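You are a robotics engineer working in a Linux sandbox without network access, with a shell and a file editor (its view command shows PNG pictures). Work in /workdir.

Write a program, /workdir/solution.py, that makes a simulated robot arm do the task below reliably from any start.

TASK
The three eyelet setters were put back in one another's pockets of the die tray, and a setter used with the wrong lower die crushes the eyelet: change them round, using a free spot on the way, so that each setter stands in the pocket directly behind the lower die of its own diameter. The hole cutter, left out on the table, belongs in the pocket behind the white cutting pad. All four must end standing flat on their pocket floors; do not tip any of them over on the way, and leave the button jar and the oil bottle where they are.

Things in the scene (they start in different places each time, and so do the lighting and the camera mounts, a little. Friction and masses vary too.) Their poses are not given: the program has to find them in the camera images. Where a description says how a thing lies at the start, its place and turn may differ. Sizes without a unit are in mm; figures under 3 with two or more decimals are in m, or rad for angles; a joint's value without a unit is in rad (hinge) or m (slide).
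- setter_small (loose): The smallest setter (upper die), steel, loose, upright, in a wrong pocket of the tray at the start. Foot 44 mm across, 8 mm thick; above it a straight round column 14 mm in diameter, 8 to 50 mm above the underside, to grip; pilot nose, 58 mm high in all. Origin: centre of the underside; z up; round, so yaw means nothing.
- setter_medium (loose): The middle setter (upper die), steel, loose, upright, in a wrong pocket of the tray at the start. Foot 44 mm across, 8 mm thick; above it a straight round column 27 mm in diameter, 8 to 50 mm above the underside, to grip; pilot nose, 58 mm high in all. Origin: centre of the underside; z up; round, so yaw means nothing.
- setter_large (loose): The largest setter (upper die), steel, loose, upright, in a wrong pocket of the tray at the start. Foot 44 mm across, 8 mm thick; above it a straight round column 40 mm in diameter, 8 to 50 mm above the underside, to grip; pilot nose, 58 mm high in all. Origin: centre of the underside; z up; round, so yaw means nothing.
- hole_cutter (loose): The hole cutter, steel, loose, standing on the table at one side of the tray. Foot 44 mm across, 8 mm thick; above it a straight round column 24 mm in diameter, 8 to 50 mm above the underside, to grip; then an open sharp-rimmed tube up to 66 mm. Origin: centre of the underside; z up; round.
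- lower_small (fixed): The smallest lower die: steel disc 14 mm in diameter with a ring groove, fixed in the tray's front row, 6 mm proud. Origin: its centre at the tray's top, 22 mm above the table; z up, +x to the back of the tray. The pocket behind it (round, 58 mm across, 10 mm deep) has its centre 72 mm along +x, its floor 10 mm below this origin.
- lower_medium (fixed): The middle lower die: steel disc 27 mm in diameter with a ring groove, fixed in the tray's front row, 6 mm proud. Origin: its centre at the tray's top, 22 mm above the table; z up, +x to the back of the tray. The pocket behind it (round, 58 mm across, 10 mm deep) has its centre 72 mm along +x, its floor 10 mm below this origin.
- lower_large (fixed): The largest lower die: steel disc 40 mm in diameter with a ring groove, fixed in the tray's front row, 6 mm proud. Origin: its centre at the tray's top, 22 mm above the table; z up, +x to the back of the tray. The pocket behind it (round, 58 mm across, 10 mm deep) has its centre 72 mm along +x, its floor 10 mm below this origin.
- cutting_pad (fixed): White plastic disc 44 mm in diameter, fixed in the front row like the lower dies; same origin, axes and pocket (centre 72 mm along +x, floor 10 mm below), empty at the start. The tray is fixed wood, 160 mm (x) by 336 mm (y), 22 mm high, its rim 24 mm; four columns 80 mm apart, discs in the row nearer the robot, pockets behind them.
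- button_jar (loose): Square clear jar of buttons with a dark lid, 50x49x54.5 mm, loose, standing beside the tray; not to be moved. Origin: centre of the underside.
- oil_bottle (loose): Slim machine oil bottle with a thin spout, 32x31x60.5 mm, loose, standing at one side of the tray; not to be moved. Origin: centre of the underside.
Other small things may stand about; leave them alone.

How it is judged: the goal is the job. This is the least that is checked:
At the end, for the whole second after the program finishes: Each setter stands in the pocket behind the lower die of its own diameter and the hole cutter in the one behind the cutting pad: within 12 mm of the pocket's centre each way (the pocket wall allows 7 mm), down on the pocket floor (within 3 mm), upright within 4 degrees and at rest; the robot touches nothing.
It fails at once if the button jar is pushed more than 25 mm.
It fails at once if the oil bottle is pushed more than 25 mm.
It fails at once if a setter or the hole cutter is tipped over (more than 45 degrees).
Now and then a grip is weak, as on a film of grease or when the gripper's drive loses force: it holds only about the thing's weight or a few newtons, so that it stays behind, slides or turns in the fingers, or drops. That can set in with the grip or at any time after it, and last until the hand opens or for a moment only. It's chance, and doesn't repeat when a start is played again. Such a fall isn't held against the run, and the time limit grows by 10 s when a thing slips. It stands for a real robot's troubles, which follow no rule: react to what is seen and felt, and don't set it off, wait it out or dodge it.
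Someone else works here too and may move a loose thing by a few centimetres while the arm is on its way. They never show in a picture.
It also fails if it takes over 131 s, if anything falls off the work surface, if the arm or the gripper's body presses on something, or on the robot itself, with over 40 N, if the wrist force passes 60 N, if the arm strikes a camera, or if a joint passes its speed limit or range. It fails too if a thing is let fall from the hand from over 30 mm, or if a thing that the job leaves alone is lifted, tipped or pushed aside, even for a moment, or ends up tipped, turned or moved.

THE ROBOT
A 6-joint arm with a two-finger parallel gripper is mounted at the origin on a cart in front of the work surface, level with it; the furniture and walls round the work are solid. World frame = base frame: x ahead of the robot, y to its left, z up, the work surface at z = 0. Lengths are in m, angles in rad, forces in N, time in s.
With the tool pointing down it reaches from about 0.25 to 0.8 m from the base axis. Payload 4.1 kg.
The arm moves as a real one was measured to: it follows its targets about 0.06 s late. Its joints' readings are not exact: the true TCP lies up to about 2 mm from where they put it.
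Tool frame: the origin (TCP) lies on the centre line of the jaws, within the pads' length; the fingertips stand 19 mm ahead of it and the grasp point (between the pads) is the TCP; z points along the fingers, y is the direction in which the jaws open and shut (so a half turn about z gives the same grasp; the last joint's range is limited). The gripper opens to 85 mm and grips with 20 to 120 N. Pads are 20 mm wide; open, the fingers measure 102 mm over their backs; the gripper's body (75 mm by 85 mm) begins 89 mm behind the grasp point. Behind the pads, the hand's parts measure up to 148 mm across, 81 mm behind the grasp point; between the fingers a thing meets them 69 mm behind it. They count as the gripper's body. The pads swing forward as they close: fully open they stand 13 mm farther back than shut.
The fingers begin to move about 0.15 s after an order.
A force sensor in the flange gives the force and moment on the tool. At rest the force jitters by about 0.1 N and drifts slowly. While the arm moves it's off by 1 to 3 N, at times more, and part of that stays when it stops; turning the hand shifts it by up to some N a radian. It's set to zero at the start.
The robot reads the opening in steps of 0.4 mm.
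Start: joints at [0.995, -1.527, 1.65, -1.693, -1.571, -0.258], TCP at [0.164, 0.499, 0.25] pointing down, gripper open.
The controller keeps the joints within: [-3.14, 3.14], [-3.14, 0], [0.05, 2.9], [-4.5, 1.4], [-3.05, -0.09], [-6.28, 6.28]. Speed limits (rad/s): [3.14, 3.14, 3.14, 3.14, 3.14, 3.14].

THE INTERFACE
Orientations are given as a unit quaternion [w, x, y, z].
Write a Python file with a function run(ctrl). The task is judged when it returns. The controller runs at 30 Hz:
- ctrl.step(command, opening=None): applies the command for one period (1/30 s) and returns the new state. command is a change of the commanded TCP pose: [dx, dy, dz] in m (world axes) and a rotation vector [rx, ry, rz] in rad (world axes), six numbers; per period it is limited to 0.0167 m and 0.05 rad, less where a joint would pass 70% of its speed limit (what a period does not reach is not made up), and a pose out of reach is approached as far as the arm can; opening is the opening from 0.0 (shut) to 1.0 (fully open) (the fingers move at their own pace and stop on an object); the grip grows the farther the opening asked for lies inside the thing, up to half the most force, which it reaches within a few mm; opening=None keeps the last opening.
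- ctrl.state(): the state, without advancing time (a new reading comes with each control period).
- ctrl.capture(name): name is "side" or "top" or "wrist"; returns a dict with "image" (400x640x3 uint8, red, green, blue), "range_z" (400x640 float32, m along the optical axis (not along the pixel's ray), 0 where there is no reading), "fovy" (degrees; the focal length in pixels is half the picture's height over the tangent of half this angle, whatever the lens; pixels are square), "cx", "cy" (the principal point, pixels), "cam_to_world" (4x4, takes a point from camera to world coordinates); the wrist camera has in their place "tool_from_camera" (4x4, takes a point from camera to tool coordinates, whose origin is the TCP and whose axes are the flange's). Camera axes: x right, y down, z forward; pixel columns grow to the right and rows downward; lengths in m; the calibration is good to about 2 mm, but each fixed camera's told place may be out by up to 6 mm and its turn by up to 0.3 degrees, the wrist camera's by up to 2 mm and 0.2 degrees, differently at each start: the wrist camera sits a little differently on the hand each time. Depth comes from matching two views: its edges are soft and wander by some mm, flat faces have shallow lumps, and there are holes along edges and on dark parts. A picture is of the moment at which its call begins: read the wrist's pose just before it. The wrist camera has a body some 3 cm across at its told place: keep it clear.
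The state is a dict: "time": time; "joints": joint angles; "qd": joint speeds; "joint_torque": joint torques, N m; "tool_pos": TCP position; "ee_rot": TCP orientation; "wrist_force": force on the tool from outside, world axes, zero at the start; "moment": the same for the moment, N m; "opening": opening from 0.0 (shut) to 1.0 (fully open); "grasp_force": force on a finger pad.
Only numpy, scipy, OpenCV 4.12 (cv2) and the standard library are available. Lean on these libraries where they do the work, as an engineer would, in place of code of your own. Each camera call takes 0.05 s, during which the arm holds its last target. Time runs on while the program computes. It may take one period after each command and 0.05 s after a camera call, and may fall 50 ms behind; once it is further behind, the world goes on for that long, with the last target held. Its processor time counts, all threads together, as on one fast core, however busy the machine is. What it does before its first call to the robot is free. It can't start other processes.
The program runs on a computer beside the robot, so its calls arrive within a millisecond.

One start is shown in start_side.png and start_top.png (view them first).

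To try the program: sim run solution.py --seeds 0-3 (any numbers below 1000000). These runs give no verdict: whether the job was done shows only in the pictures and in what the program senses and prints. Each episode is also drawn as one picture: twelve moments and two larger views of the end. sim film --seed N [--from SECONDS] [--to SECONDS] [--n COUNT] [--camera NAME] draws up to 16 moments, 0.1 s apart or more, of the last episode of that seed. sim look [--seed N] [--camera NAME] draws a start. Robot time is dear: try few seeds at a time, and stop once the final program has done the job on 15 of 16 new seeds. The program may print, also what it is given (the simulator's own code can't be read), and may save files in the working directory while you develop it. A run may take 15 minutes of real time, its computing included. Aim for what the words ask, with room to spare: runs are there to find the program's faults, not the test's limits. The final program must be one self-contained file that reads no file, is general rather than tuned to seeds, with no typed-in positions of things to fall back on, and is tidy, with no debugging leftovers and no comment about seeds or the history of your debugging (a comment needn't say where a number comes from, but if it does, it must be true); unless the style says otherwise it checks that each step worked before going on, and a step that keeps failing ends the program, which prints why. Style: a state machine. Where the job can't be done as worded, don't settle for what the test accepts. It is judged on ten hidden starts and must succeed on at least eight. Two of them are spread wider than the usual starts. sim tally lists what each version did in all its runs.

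View /workdir/start_side.png

View /workdir/start_top.png

```bash
cd /workdir; ls -la; sim --help; sim run --help; sim look --help; nproc; python3 -c "import cv2,scipy,numpy;print(cv2.__version__,scipy.__version__,numpy.__version__)"; python3 -c "import matplotlib"
```

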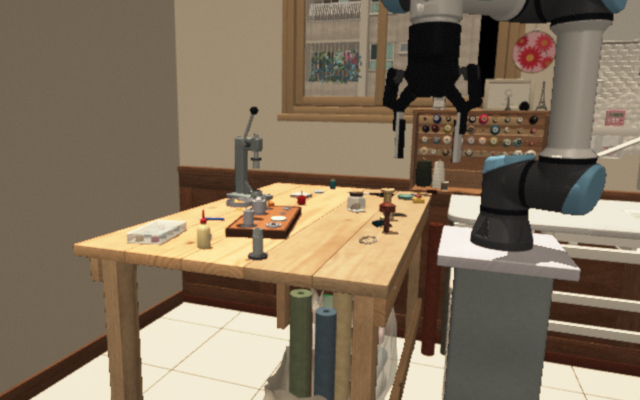

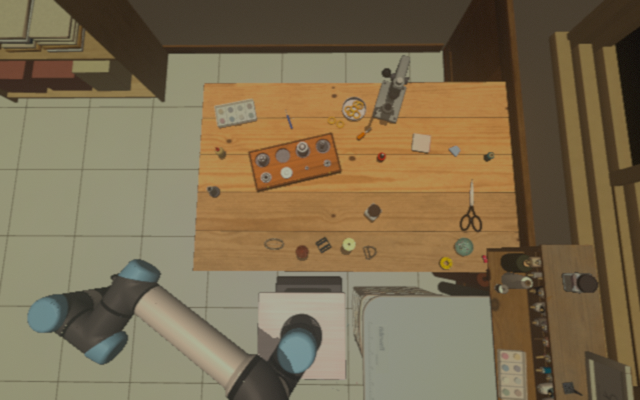

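```text
total 632
drwxr-xr-x  3 agent agent   4096 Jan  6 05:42 .
drwxr-xr-x 23 root  root    4096 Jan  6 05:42 ..
drwxr-xr-x  2 agent agent   4096 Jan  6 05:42 pics
-rw-r--r--  1 agent agent 332416 Jan  1  1970 start_side.png
-rw-r--r--  1 agent agent 297373 Jan  1  1970 start_top.png
usage: sim [-h] {run,look,film,tally} ...

positional arguments:
  {run,look,film,tally}

options:
  -h, --help            show this help message and exit
usage: sim run [-h] [--seeds SEEDS] [--film] program

positional arguments:
  program

options:
  -h, --help     show this help message and exit
  --seeds SEEDS
  --film
usage: sim look [-h] [--seed SEED] [--camera CAMERA]

options:
  -h, --help       show this help message and exit
  --seed SEED
  --camera CAMERA
4
4.12.0 1.16.1 2.3.5
Traceback (most recent call last):
  File "<string>", line 1, in <module>
    import matplotlib
ModuleNotFoundError: No module named 'matplotlib'
```

```bash
cd /workdir; mkdir -p d; cat > probe.py <<'E'
import numpy as np, pickle, time
def run(ctrl):
    s=ctrl.state(); print(s)
    out={'s':s}
    for n in ('top','side','wrist'):
        c=ctrl.capture(n); out[n]=c
        print(n,{k:v for k,v in c.items() if k not in('image','range_z')})
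    pickle.dump(out,open('d/p_%d.pkl'%(time.time()*1000),'wb'))
E
sim run probe.py --seeds 0; ls d pics; for s in 1 2 3 4 5 6; do sim look --seed $s --camera top; done
```

```text
seed 0: ran (1.45 s)
  peaks (forces smoothed over 0.04 s; joint_speed as a share of its limit): {'wrist_N': 0.03, 'joint_speed': 0.0}
  printed:
    {'time': 0.0, 'joints': array([ 0.994872, -1.527108,  1.64964 , -1.693188, -1.5708  , -0.258156]), 'qd': array([ 0.00092995, -0.00054059, -0.002003  , -0.00031068, -0.00115548,
            0.00016944]), 'joint_torque': array([ 4.52139163e-02, -2.48365707e+01, -2.29406708e+01, -2.56811933e+00,
           -1.84213240e-02,  2.17100411e-02]), 'tool_pos': array([0.16405085, 0.4986807 , 0.250142  ]), 'ee_rot': array([ 2.69781242e-05,  8.10076351e-01,  5.86324399e-01, -6.47954956e-05]), 'wrist_force': array([0., 0., 0.]), 'moment': array([-3.87650752e-05, -5.45436992e-04,  3.29940509e-04]), 'grasp_force': 0.0, 'opening': 1.002096018735363}
    top {'fovy': 59.05138364753858, 'cx': 316.8768251367783, 'cy': 196.4860362717644, 'cam_to_world': array([[ 0.00259001, -0.98342889,  0.18127578,  0.29121461],
           [-0.99999394, -0.00296866, -0.00181755, -0.04079585],
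           [ 0.00232558, -0.18126997, -0.98343062,  1.34035642],
           [ 0.        ,  0.        ,  0.        ,  1.        ]])}
    side {'fovy': 48.727733867759724, 'cx': 320.1585271444982, 'cy': 201.0861101119673, 'cam_to_world': array([[-0.95318551, -0.03899788,  0.29986089,  0.1102875 ],
           [-0.30203106,  0.17082907, -0.93786708,  1.18304081],
           [-0.01465013, -0.98452862, -0.17461037,  0.27870093],
           [ 0.        ,  0.        ,  0.        ,  1.        ]])}
    wrist {'fovy': 62.63512772615083, 'cx': 320.7782046241443, 'cy': 205.69799280575458, 'tool_from_camera': array([[ 1.40797563e-03, -9.65844486e-01, -2.59118594e-01,
             7.63974804e-02],
           [ 9.99998985e-01,  1.30379618e-03,  5.73906499e-04,
            -2.16297378e-02],
           [-2.16466594e-04, -2.59119139e-01,  9.65845342e-01,
            -1.69138831e-01],
           [ 0.00000000e+00,  0.00000000e+00,  0.00000000e+00,
             1.00000000e+00]])}
1 run
d:
p_1799215195033.pkl

pics:
picture: /workdir/pics/look_1.png
picture: /workdir/pics/look_2.png
picture: /workdir/pics/look_3.png
picture: /workdir/pics/look_4.png
picture: /workdir/pics/look_5.png
picture: /workdir/pics/look_6.png
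```

```bash
cd /workdir; python3 -c "
import cv2,numpy as np
im=[cv2.imread('pics/look_%d.png'%i) for i in range(1,7)];print(im[0].shape)
im=[cv2.resize(i[30:330,130:570],None,fx=1.8,fy=1.8,interpolation=cv2.INTER_CUBIC) for i in im]
cv2.imwrite('m.png',np.vstack([np.hstack(im[i:i+2]) for i in (0,2,4)]))"
```

View /workdir/m.png

```text
(400, 640, 3)
```

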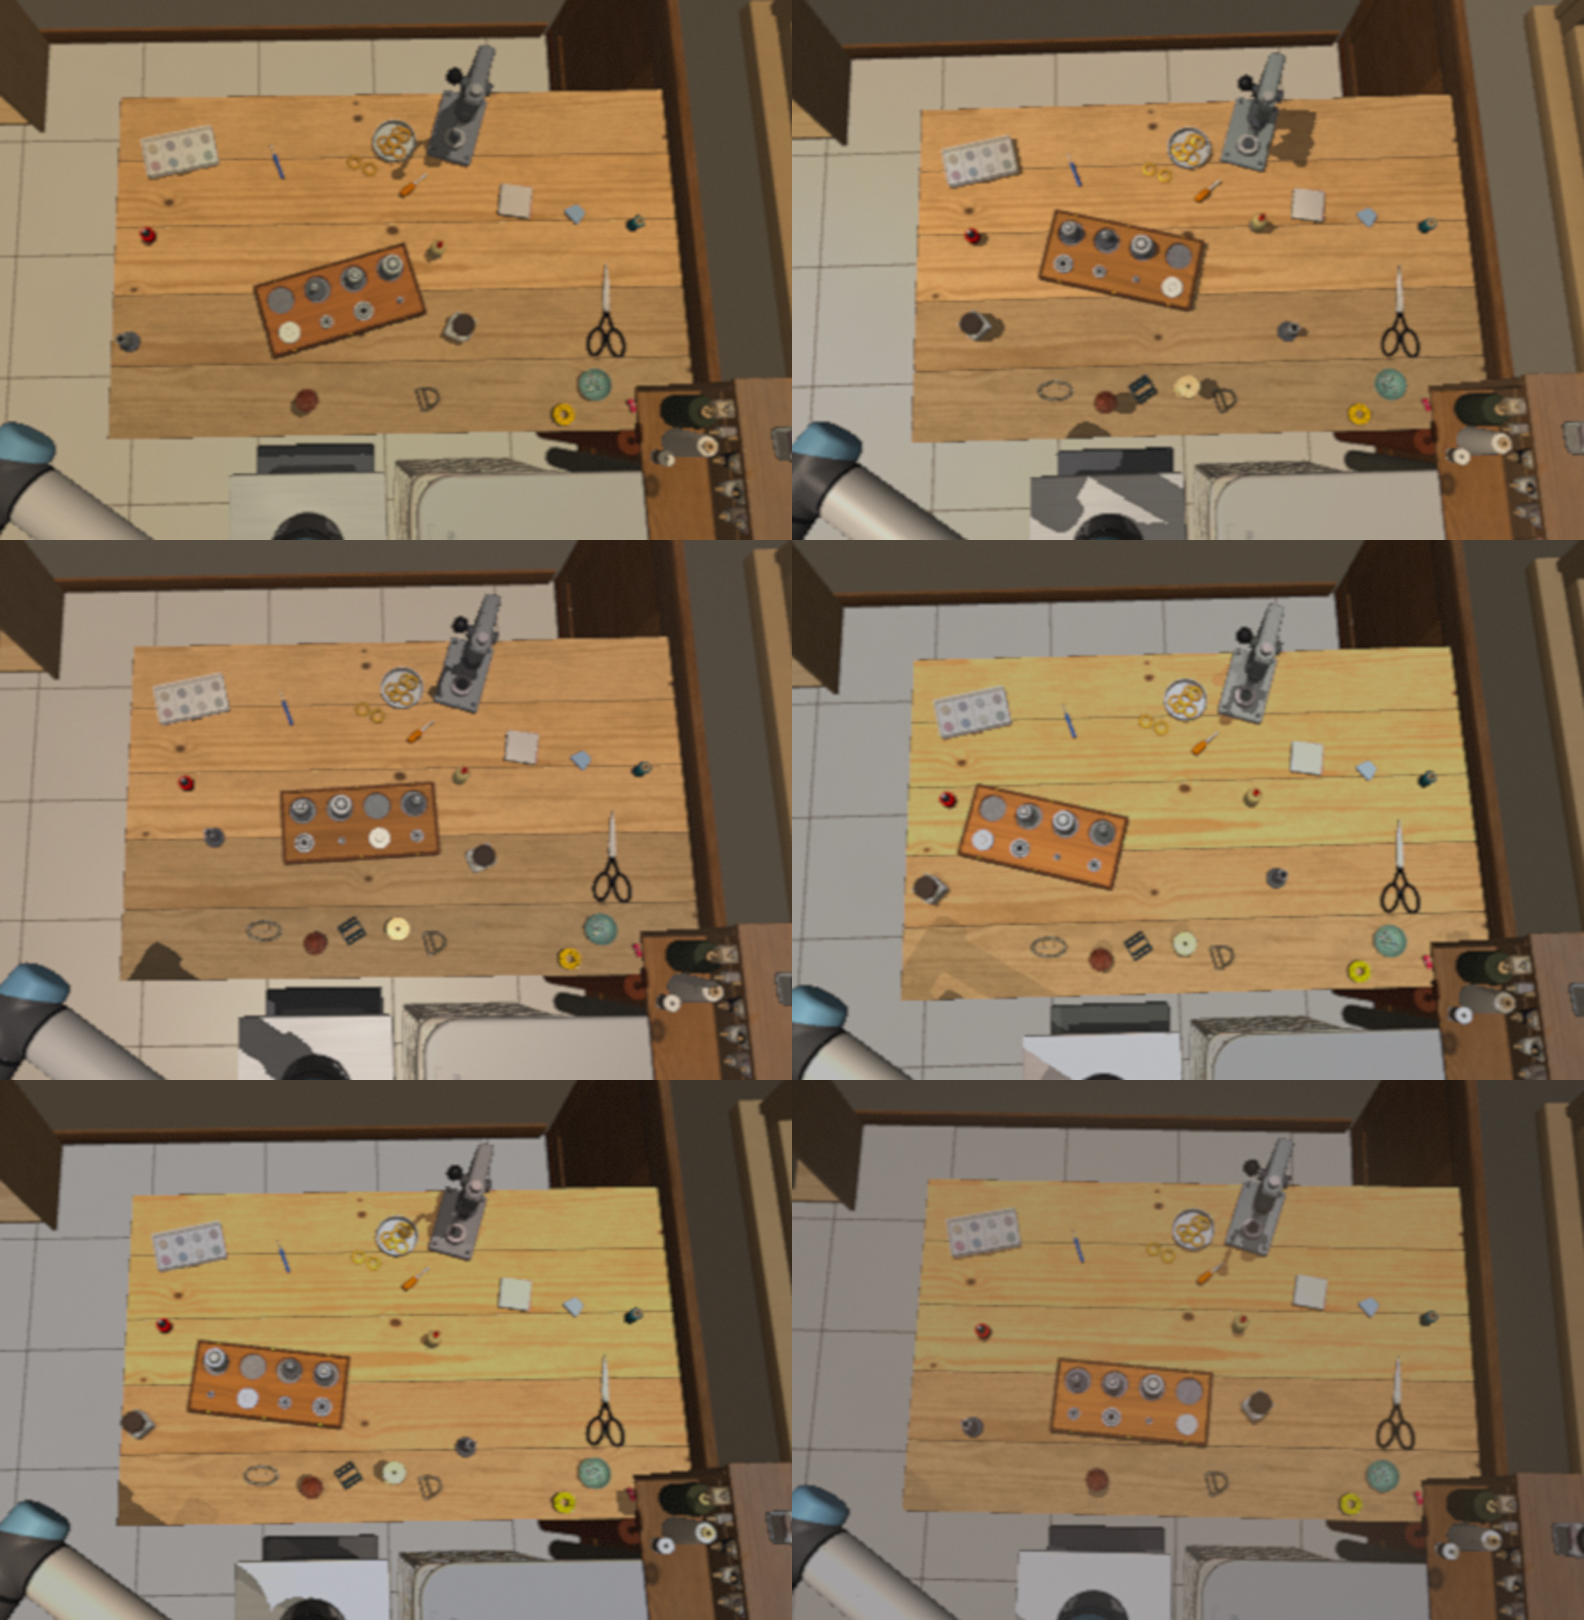

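```bash
cd /workdir; cat > u.py <<'E'
import numpy as np, cv2, pickle, glob
from scipy.spatial.transform import Rotation as R
def cloud(c,T):
    z=c['range_z'];h,w=z.shape;f=h/2/np.tan(np.radians(c['fovy'])/2)
    u,v=np.meshgrid(np.arange(w),np.arange(h))
    P=np.stack([(u-c['cx'])/f*z,(v-c['cy'])/f*z,z],-1)@T[:3,:3].T+T[:3,3]
    P[z<=0]=np.nan
    return P
def col(z,lo=-.01,hi=.08):
    im=cv2.applyColorMap(np.clip((np.nan_to_num(z)-lo)/(hi-lo)*255,0,255).astype('u1'),cv2.COLORMAP_TURBO);im[np.isnan(z)]=0;return im
E
python3 -c "
from u import *
d=pickle.load(open(glob.glob('d/p_*')[0],'rb'))
c=d['top'];P=cloud(c,c['cam_to_world'])
a=np.vstack([col(P[...,2])[60:290,180:540],c['image'][60:290,180:540,::-1]])
cv2.imwrite('m.png',cv2.resize(a,None,fx=3,fy=3,interpolation=0))
for p in [(90,210),(265,200),(90,500),(240,510),(160,295),(191,214),(75,400)]: print(P[p])
"
```

View /workdir/m.png

```text
[nan nan nan]
[0.27759471 0.39010006 0.00356273]
[ 1.00663648 -0.81641743 -0.0445308 ]
[ 0.37265283 -0.7677533   0.01042714]
[0.68094188 0.04251884 0.0103491 ]
[0.55744743 0.35291999 0.00607101]
[nan nan nan]
```

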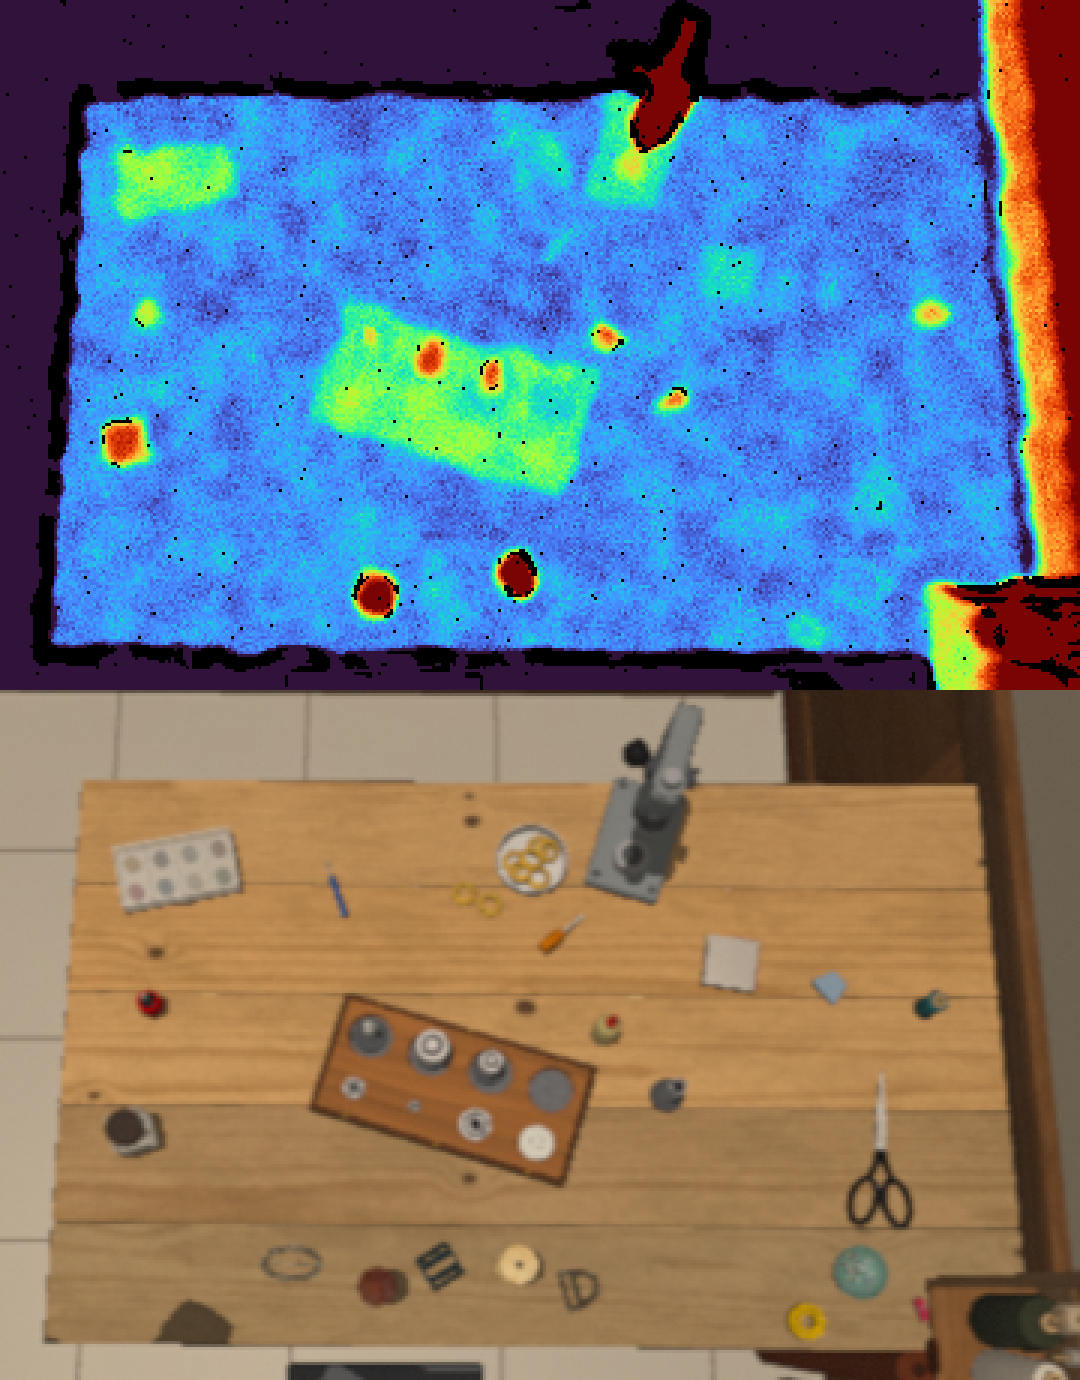

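```bash
cd /workdir; cat > probe.py <<'E'
import numpy as np, pickle, time, cv2
from scipy.spatial.transform import Rotation as R
def rot(s): return R.from_quat(np.roll(s['ee_rot'],-1))
def down(y): return R.from_euler('z',y)*R.from_euler('x',np.pi)
def run(ctrl):
    s=ctrl.state(); out={'top':ctrl.capture('top'),'w':[]}
    cur=[s['tool_pos'].copy(),rot(s)]
    def go(p,yaw,T=1.5,op=None):
        n=int(T*30);dp=np.array(p)-cur[0];dr=(down(np.radians(yaw))*cur[1].inv()).as_rotvec()
        t=np.linspace(0,1,n+1);u=np.diff(t**3*(10-15*t+6*t*t))
        for a in u: ctrl.step(np.r_[dp*a,dr*a],op)
        cur[:]=[np.array(p),down(np.radians(yaw))]
        for i in range(12):
            s=ctrl.step(np.zeros(6))
            if i in(0,3,6,11): print(i,np.round((s['tool_pos']-p)*1000,2),s['wrist_force'].round(1),round(s['opening'],3))
        out['w'].append((s,ctrl.capture('wrist')))
    go([.55,0,.2],-17,3)
    go([.6,0,.2],73,2)
    go([.6,0.05,.13],73)
    go([.63,-.04,.11],73)
    go([.66,.12,.11],73)
    go([.59,-.27,.12],73,2)
    go([.59,-.27,.12],73,.5,0.)
    pickle.dump(out,open('d/w0.pkl','wb'))
E
sim run probe.py --seeds 0; python3 -c "
from u import *
d=pickle.load(open('d/w0.pkl','rb'));o=[]
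for s,c in d['w'][:6]:
    T=np.eye(4);T[:3,:3]=R.from_quat(np.roll(s['ee_rot'],-1)).as_matrix();T[:3,3]=s['tool_pos']
    P=cloud(c,T@c['tool_from_camera']);o.append(np.hstack([c['image'][...,::-1],col(P[...,2])]))
cv2.imwrite('m.png',np.vstack(o[:3]));cv2.imwrite('m2.png',np.vstack(o[3:]))
"
```

View /workdir/m.png

View /workdir/m2.png

```text
seed 0: ran (16.5 s)
  peaks (forces smoothed over 0.04 s; joint_speed as a share of its limit): {'wrist_N': 0.73, 'joint_speed': 0.46}
  printed:
    0 [-0.01 -0.02 -0.04] [  8.3 -11.4  -0.3] 1.002
    3 [-0.01  0.02  0.01] [  8.2 -11.4  -0.4] 1.002
    6 [-0.01 -0.02 -0.01] [  7.9 -11.3  -0.1] 1.002
    11 [ 0.01  0.01 -0.02] [  8.3 -11.2  -0.3] 1.002
    0 [-0.02  0.03 -0.01] [-0.6 -0.1 -0.4] 1.002
    3 [-0.02  0.02 -0.01] [-0.8  0.   0. ] 1.002
    6 [ 0.    0.03 -0.02] [-0.6  0.   0.3] 1.002
    11 [-0.02  0.    0.  ] [-0.7  0.1 -0.1] 1.002
    0 [-0.02  0.03  0.01] [ 0.  -0.1  0. ] 1.002
    3 [-0.03  0.03 -0.01] [ 0.1 -0.3  0.2] 1.002
    6 [-0.01  0.04 -0.01] [-0.3 -0.3  0.2] 1.002
    11 [ 0.02 -0.02  0.05] [-0.2 -0.4 -0.1] 1.002
    0 [-0.02  0.   -0.04] [-0.1  0.3  0.1] 1.002
    3 [-0.02  0.01 -0.03] [-0.1  0.4 -0.3] 1.002
    6 [-0.    0.02  0.  ] [-0.2  0.7 -0.1] 1.002
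    11 [-0.    0.02 -0.  ] [-0.3  0.8 -0.2] 1.002
    0 [-0.01  0.09 -0.  ] [-0.9 -0.3 -0.3] 1.002
    3 [0.   0.05 0.  ] [-0.7 -0.1 -0.4] 1.002
    6 [-0.    0.01 -0.01] [-0.5 -0.4 -0.3] 1.002
    11 [-0.02  0.02  0.01] [-0.5 -0.5 -0.2] 1.002
    0 [-0.02 -0.06 -0.02] [-0.4  0.5 -0.1] 1.002
    3 [-0.    0.    0.03] [0.  0.9 0.2] 1.002
    6 [0.01 0.01 0.01] [-0.2  0.8  0.1] 1.002
    11 [-0.01  0.04  0.  ] [ 0.1  0.8 -0.1] 1.002
    0 [-0.    0.04  0.01] [-0.3  0.7 -0.1] 0.344
    3 [-0.02  0.04  0.02] [-0.4  0.6 -0.2] 0.168
    6 [0.01 0.02 0.04] [-0.3  0.7 -0.1] 0.009
    11 [-0.01  0.02  0.01] [-0.5  0.6 -0.2] 0.0
seed 0 drawn, picture: /workdir/pics/film_2_0.png
1 run
```

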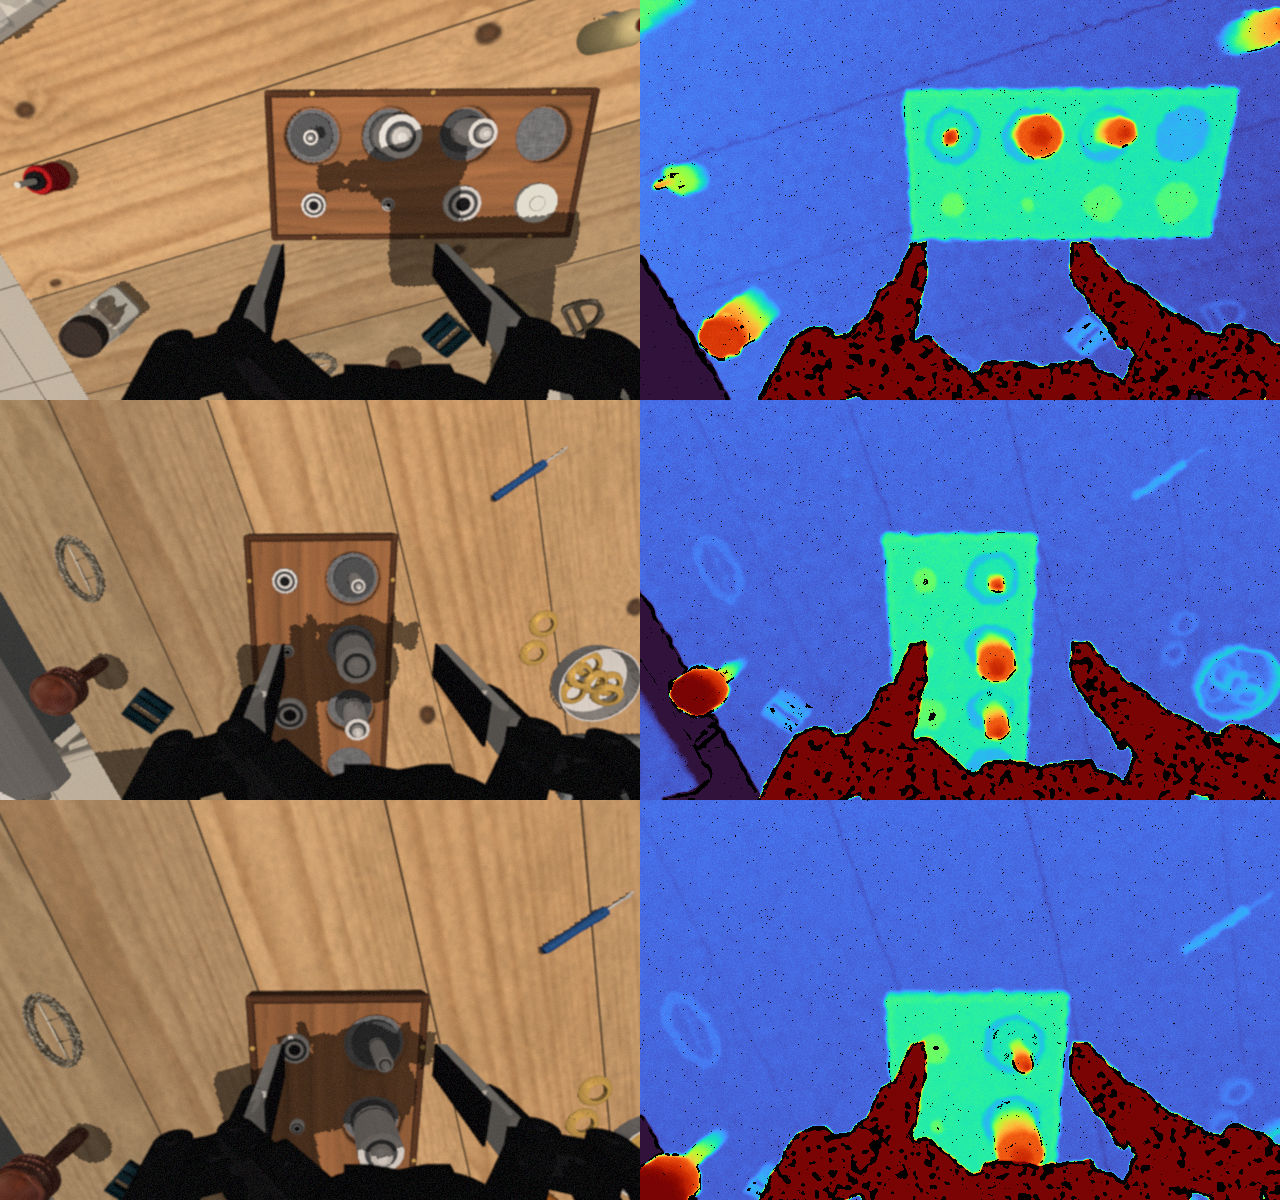

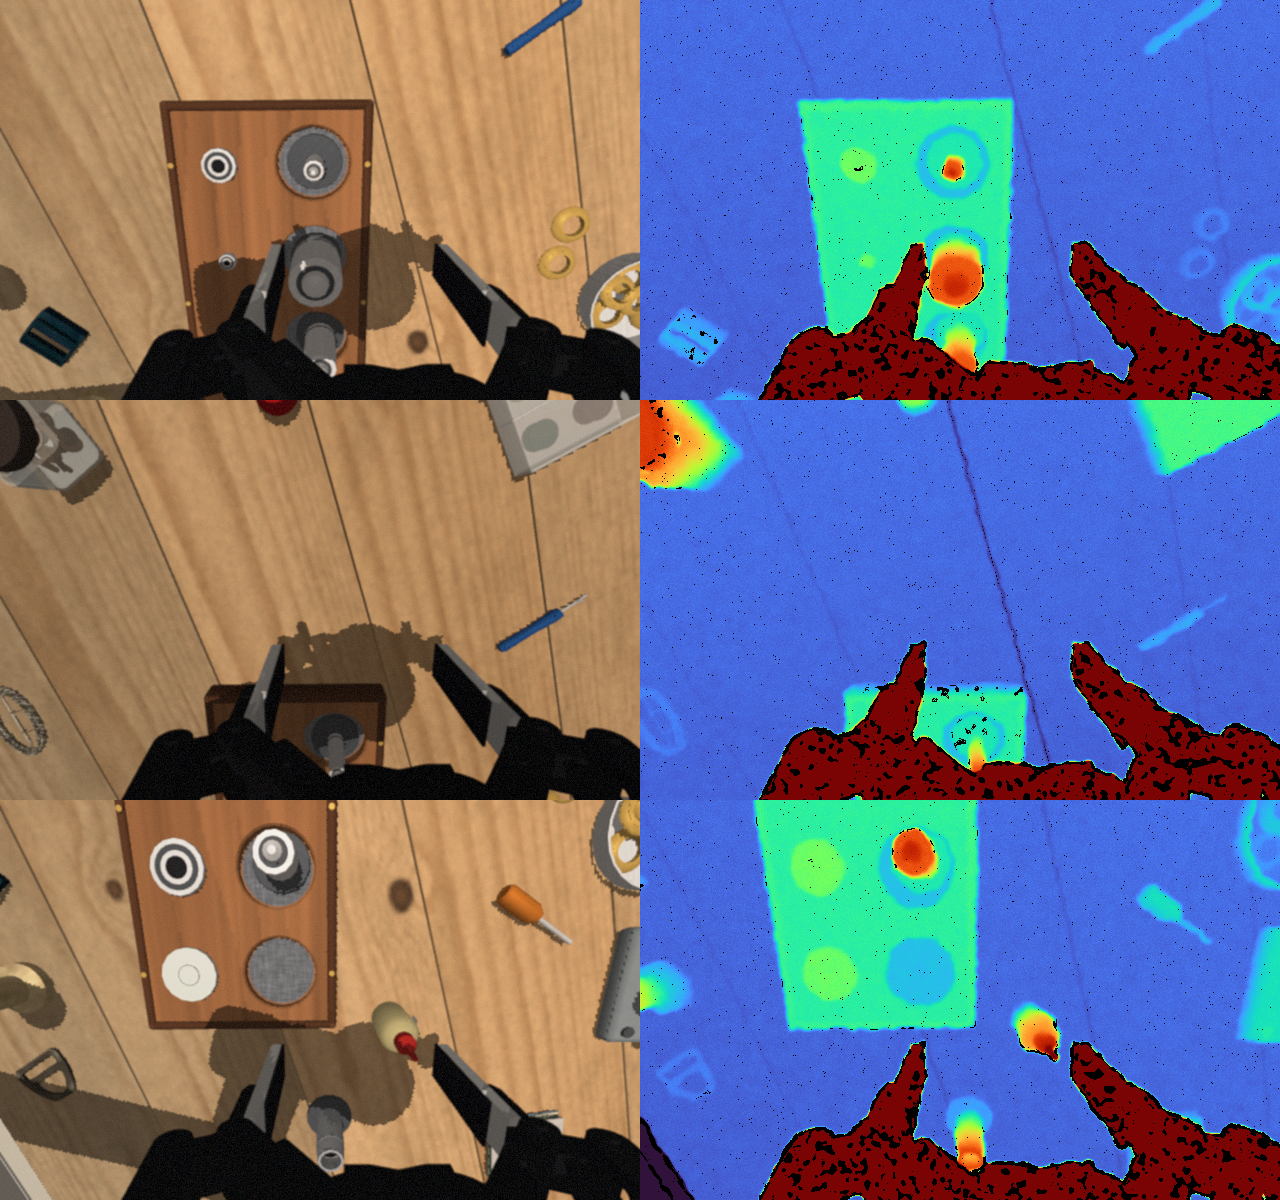

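```bash
cd /workdir; cat >> u.py <<'E'
def pose(s):
    T=np.eye(4);T[:3,:3]=R.from_quat(np.roll(s['ee_rot'],-1)).as_matrix();T[:3,3]=s['tool_pos'];return T
E
python3 -c "
from u import *
from scipy import ndimage as N
np.set_printoptions(precision=1,suppress=True,linewidth=200)
d=pickle.load(open('d/w0.pkl','rb'));o=[]
for k,(s,c) in enumerate(d['w']):
    P=cloud(c,pose(s)@c['tool_from_camera']);z=P[...,2]
    t=P[abs(z)<.006];A=np.c_[t[:,:2]-s['tool_pos'][:2],np.ones(len(t))];co=np.linalg.lstsq(A,t[:,2])[0]
    print('view',k,'plane',co*1000,np.std(A@co-t[:,2]),'tray',np.median(z[abs(z-.022)<.005]))
    L,n=N.label((z>.056)&(z<.085))
    for i in range(1,n+1):
        q=P[L==i]
        if len(q)>60:
            m=q[:,:2].mean(0);r=np.linalg.norm(P[...,:2]-m,axis=-1)*1000
            print('  ',len(q),m*1000,np.array([np.median(z[(r>=a)&(r<a+2)&(z<.09)])*1000 for a in range(0,34,2)]))
" 2>/dev/null
```

```text
view 0 plane [4.  6.3 0.6] 0.0010435895480549883 tray 0.02202223803977793
   1406 [593.6 -65.2] [70.7 70.1 69.5 68.2 65.4 63.3 62.9 62.6 61.7 48.1 19.  14.4 14.6 17.7 20.9 21.8 22.3]
   617 [ 575.2 -136.4] [68.8 67.6 65.1 62.9 61.3 48.9 25.2 20.7 20.1 19.3 18.4 18.3 19.9 20.9 21.1 21.6 21.7]
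   148 [616.1  12.5] [69.1 66.8 62.6 48.  24.5 21.6 21.2 20.9 20.8 20.5 18.6 15.2 14.  14.8 19.3 22.2 22.8]
   1521 [488.  306.5] [67.7 67.8 67.4 67.4 67.5 67.5 67.4 67.6 67.1 61.  47.6 35.2 31.4 28.4  3.3  2.5  2.5]
view 1 plane [1.5 3.7 0.8] 0.00107142669474674 tray 0.022472842752177535
   109 [616.4  11.2] [68.  62.8 48.8 25.3 21.9 21.5 21.1 21.1 20.8 20.  17.5 15.  14.3 15.3 19.1 21.4 22.5]
   1009 [594.6 -65.8] [69.3 69.3 68.4 66.2 64.3 63.  62.8 61.8 46.4 22.1 16.  14.6 14.4 16.8 19.8 21.9 22.5]
   1755 [307.2  -3.4] [28.5 26.4 40.7 80.4 80.1 78.9 72.6 68.5 70.1 65.2  1.1  0.6  0.6  0.6  0.5  0.6  0.4]
   385 [ 575.5 -139. ] [67.8 65.9 64.6 62.4 45.3 45.7 22.4 20.8 20.4 19.2 18.2 18.4 19.3 20.5 21.4 21.6 21.5]
view 2 plane [0.9 4.  0.9] 0.0009096071263053245 tray 0.022600205481681124
   236 [616.3  10.7] [67.  63.8 45.7 25.2 21.3 21.  20.9 21.  20.9 20.4 17.4 14.8 15.  16.5 20.4 21.9 22.6]
   1277 [595.2 -63.1] [68.  66.9 67.3 65.5 63.2 62.5 49.1 41.9 35.3 27.5 18.  17.5 19.3 20.7 21.9 22.2 22.2]
   2078 [312.4   1.2] [79.8 80.3 78.2 67.6 64.3 66.1 65.  65.8 32.2  1.2  0.8  0.7  0.5  0.5  0.3  0.3  0.3]
view 3 plane [1.7 3.3 1. ] 0.0009388641154680236 tray 0.022969261718395084
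   278 [617.    9.6] [69.2 65.1 60.8 36.8 22.1 21.7 21.4 21.3 21.3 21.  19.5 15.  14.  14.7 20.  22.3 23.1]
   2122 [594.8 -67.2] [71.  70.4 69.4 67.7 64.7 63.6 63.3 62.7 52.7 38.5 16.9 14.5 15.3 19.1 22.  22.9 23. ]
   374 [ 580.6 -135.1] [62.6 52.3 42.1 42.  36.6 26.  21.  20.9 21.  21.4 21.7 21.9 21.8 22.  22.1 22.1 22.3]
view 4 plane [0.4 4.9 1. ] 0.0009237234130077111 tray 0.023851356044640837
   1997 [501.7 296.4] [67.2 67.1 66.3 65.1 54.8 46.1 39.3 36.6 32.8 24.2 10.7  3.3  2.6  2.5  2.4  2.2  2.1]
   107 [618.8  15.2] [44.4 42.1 35.2 21.8 21.2 20.7 20.7 20.4 19.3 19.8 18.9 19.4 19.6 21.5 21.8 22.  22.2]
view 5 plane [2.6 2.6 1. ] 0.0009399718868777358 tray 0.023053611710536992
   1410 [ 574.4 -144.1] [71.4 70.7 68.6 64.9 63.7 62.7 45.6 22.6 21.6 21.  18.6 15.3 16.9 21.  22.3 22.5 22.8]
   495 [ 623.6 -289.7] [77.8 71.5 66.3 56.9 54.2 50.5 30.5  3.5  1.7  1.3  1.3  1.3  1.2  1.2  1.1  1.2  1. ]
   506 [ 544.5 -371.8] [59.  61.  60.2 63.3 56.7 35.3 12.1  8.9  8.9  8.3  5.7  1.9  1.1  0.8  0.7  0.5  0.5]
view 6 plane [2.6 2.8 1. ] 0.0009253973213136676 tray 0.02306179545613729
   1423 [ 574.3 -144.4] [71.1 70.3 68.5 64.9 63.8 62.8 45.  22.2 21.7 21.  18.4 15.5 17.2 20.9 21.5 22.5 22.8]
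   475 [ 623.4 -289.5] [78.2 72.  64.3 55.8 53.9 49.3 30.5  6.9  1.6  1.2  1.2  1.3  1.2  1.2  1.2  1.2  1.2]
```

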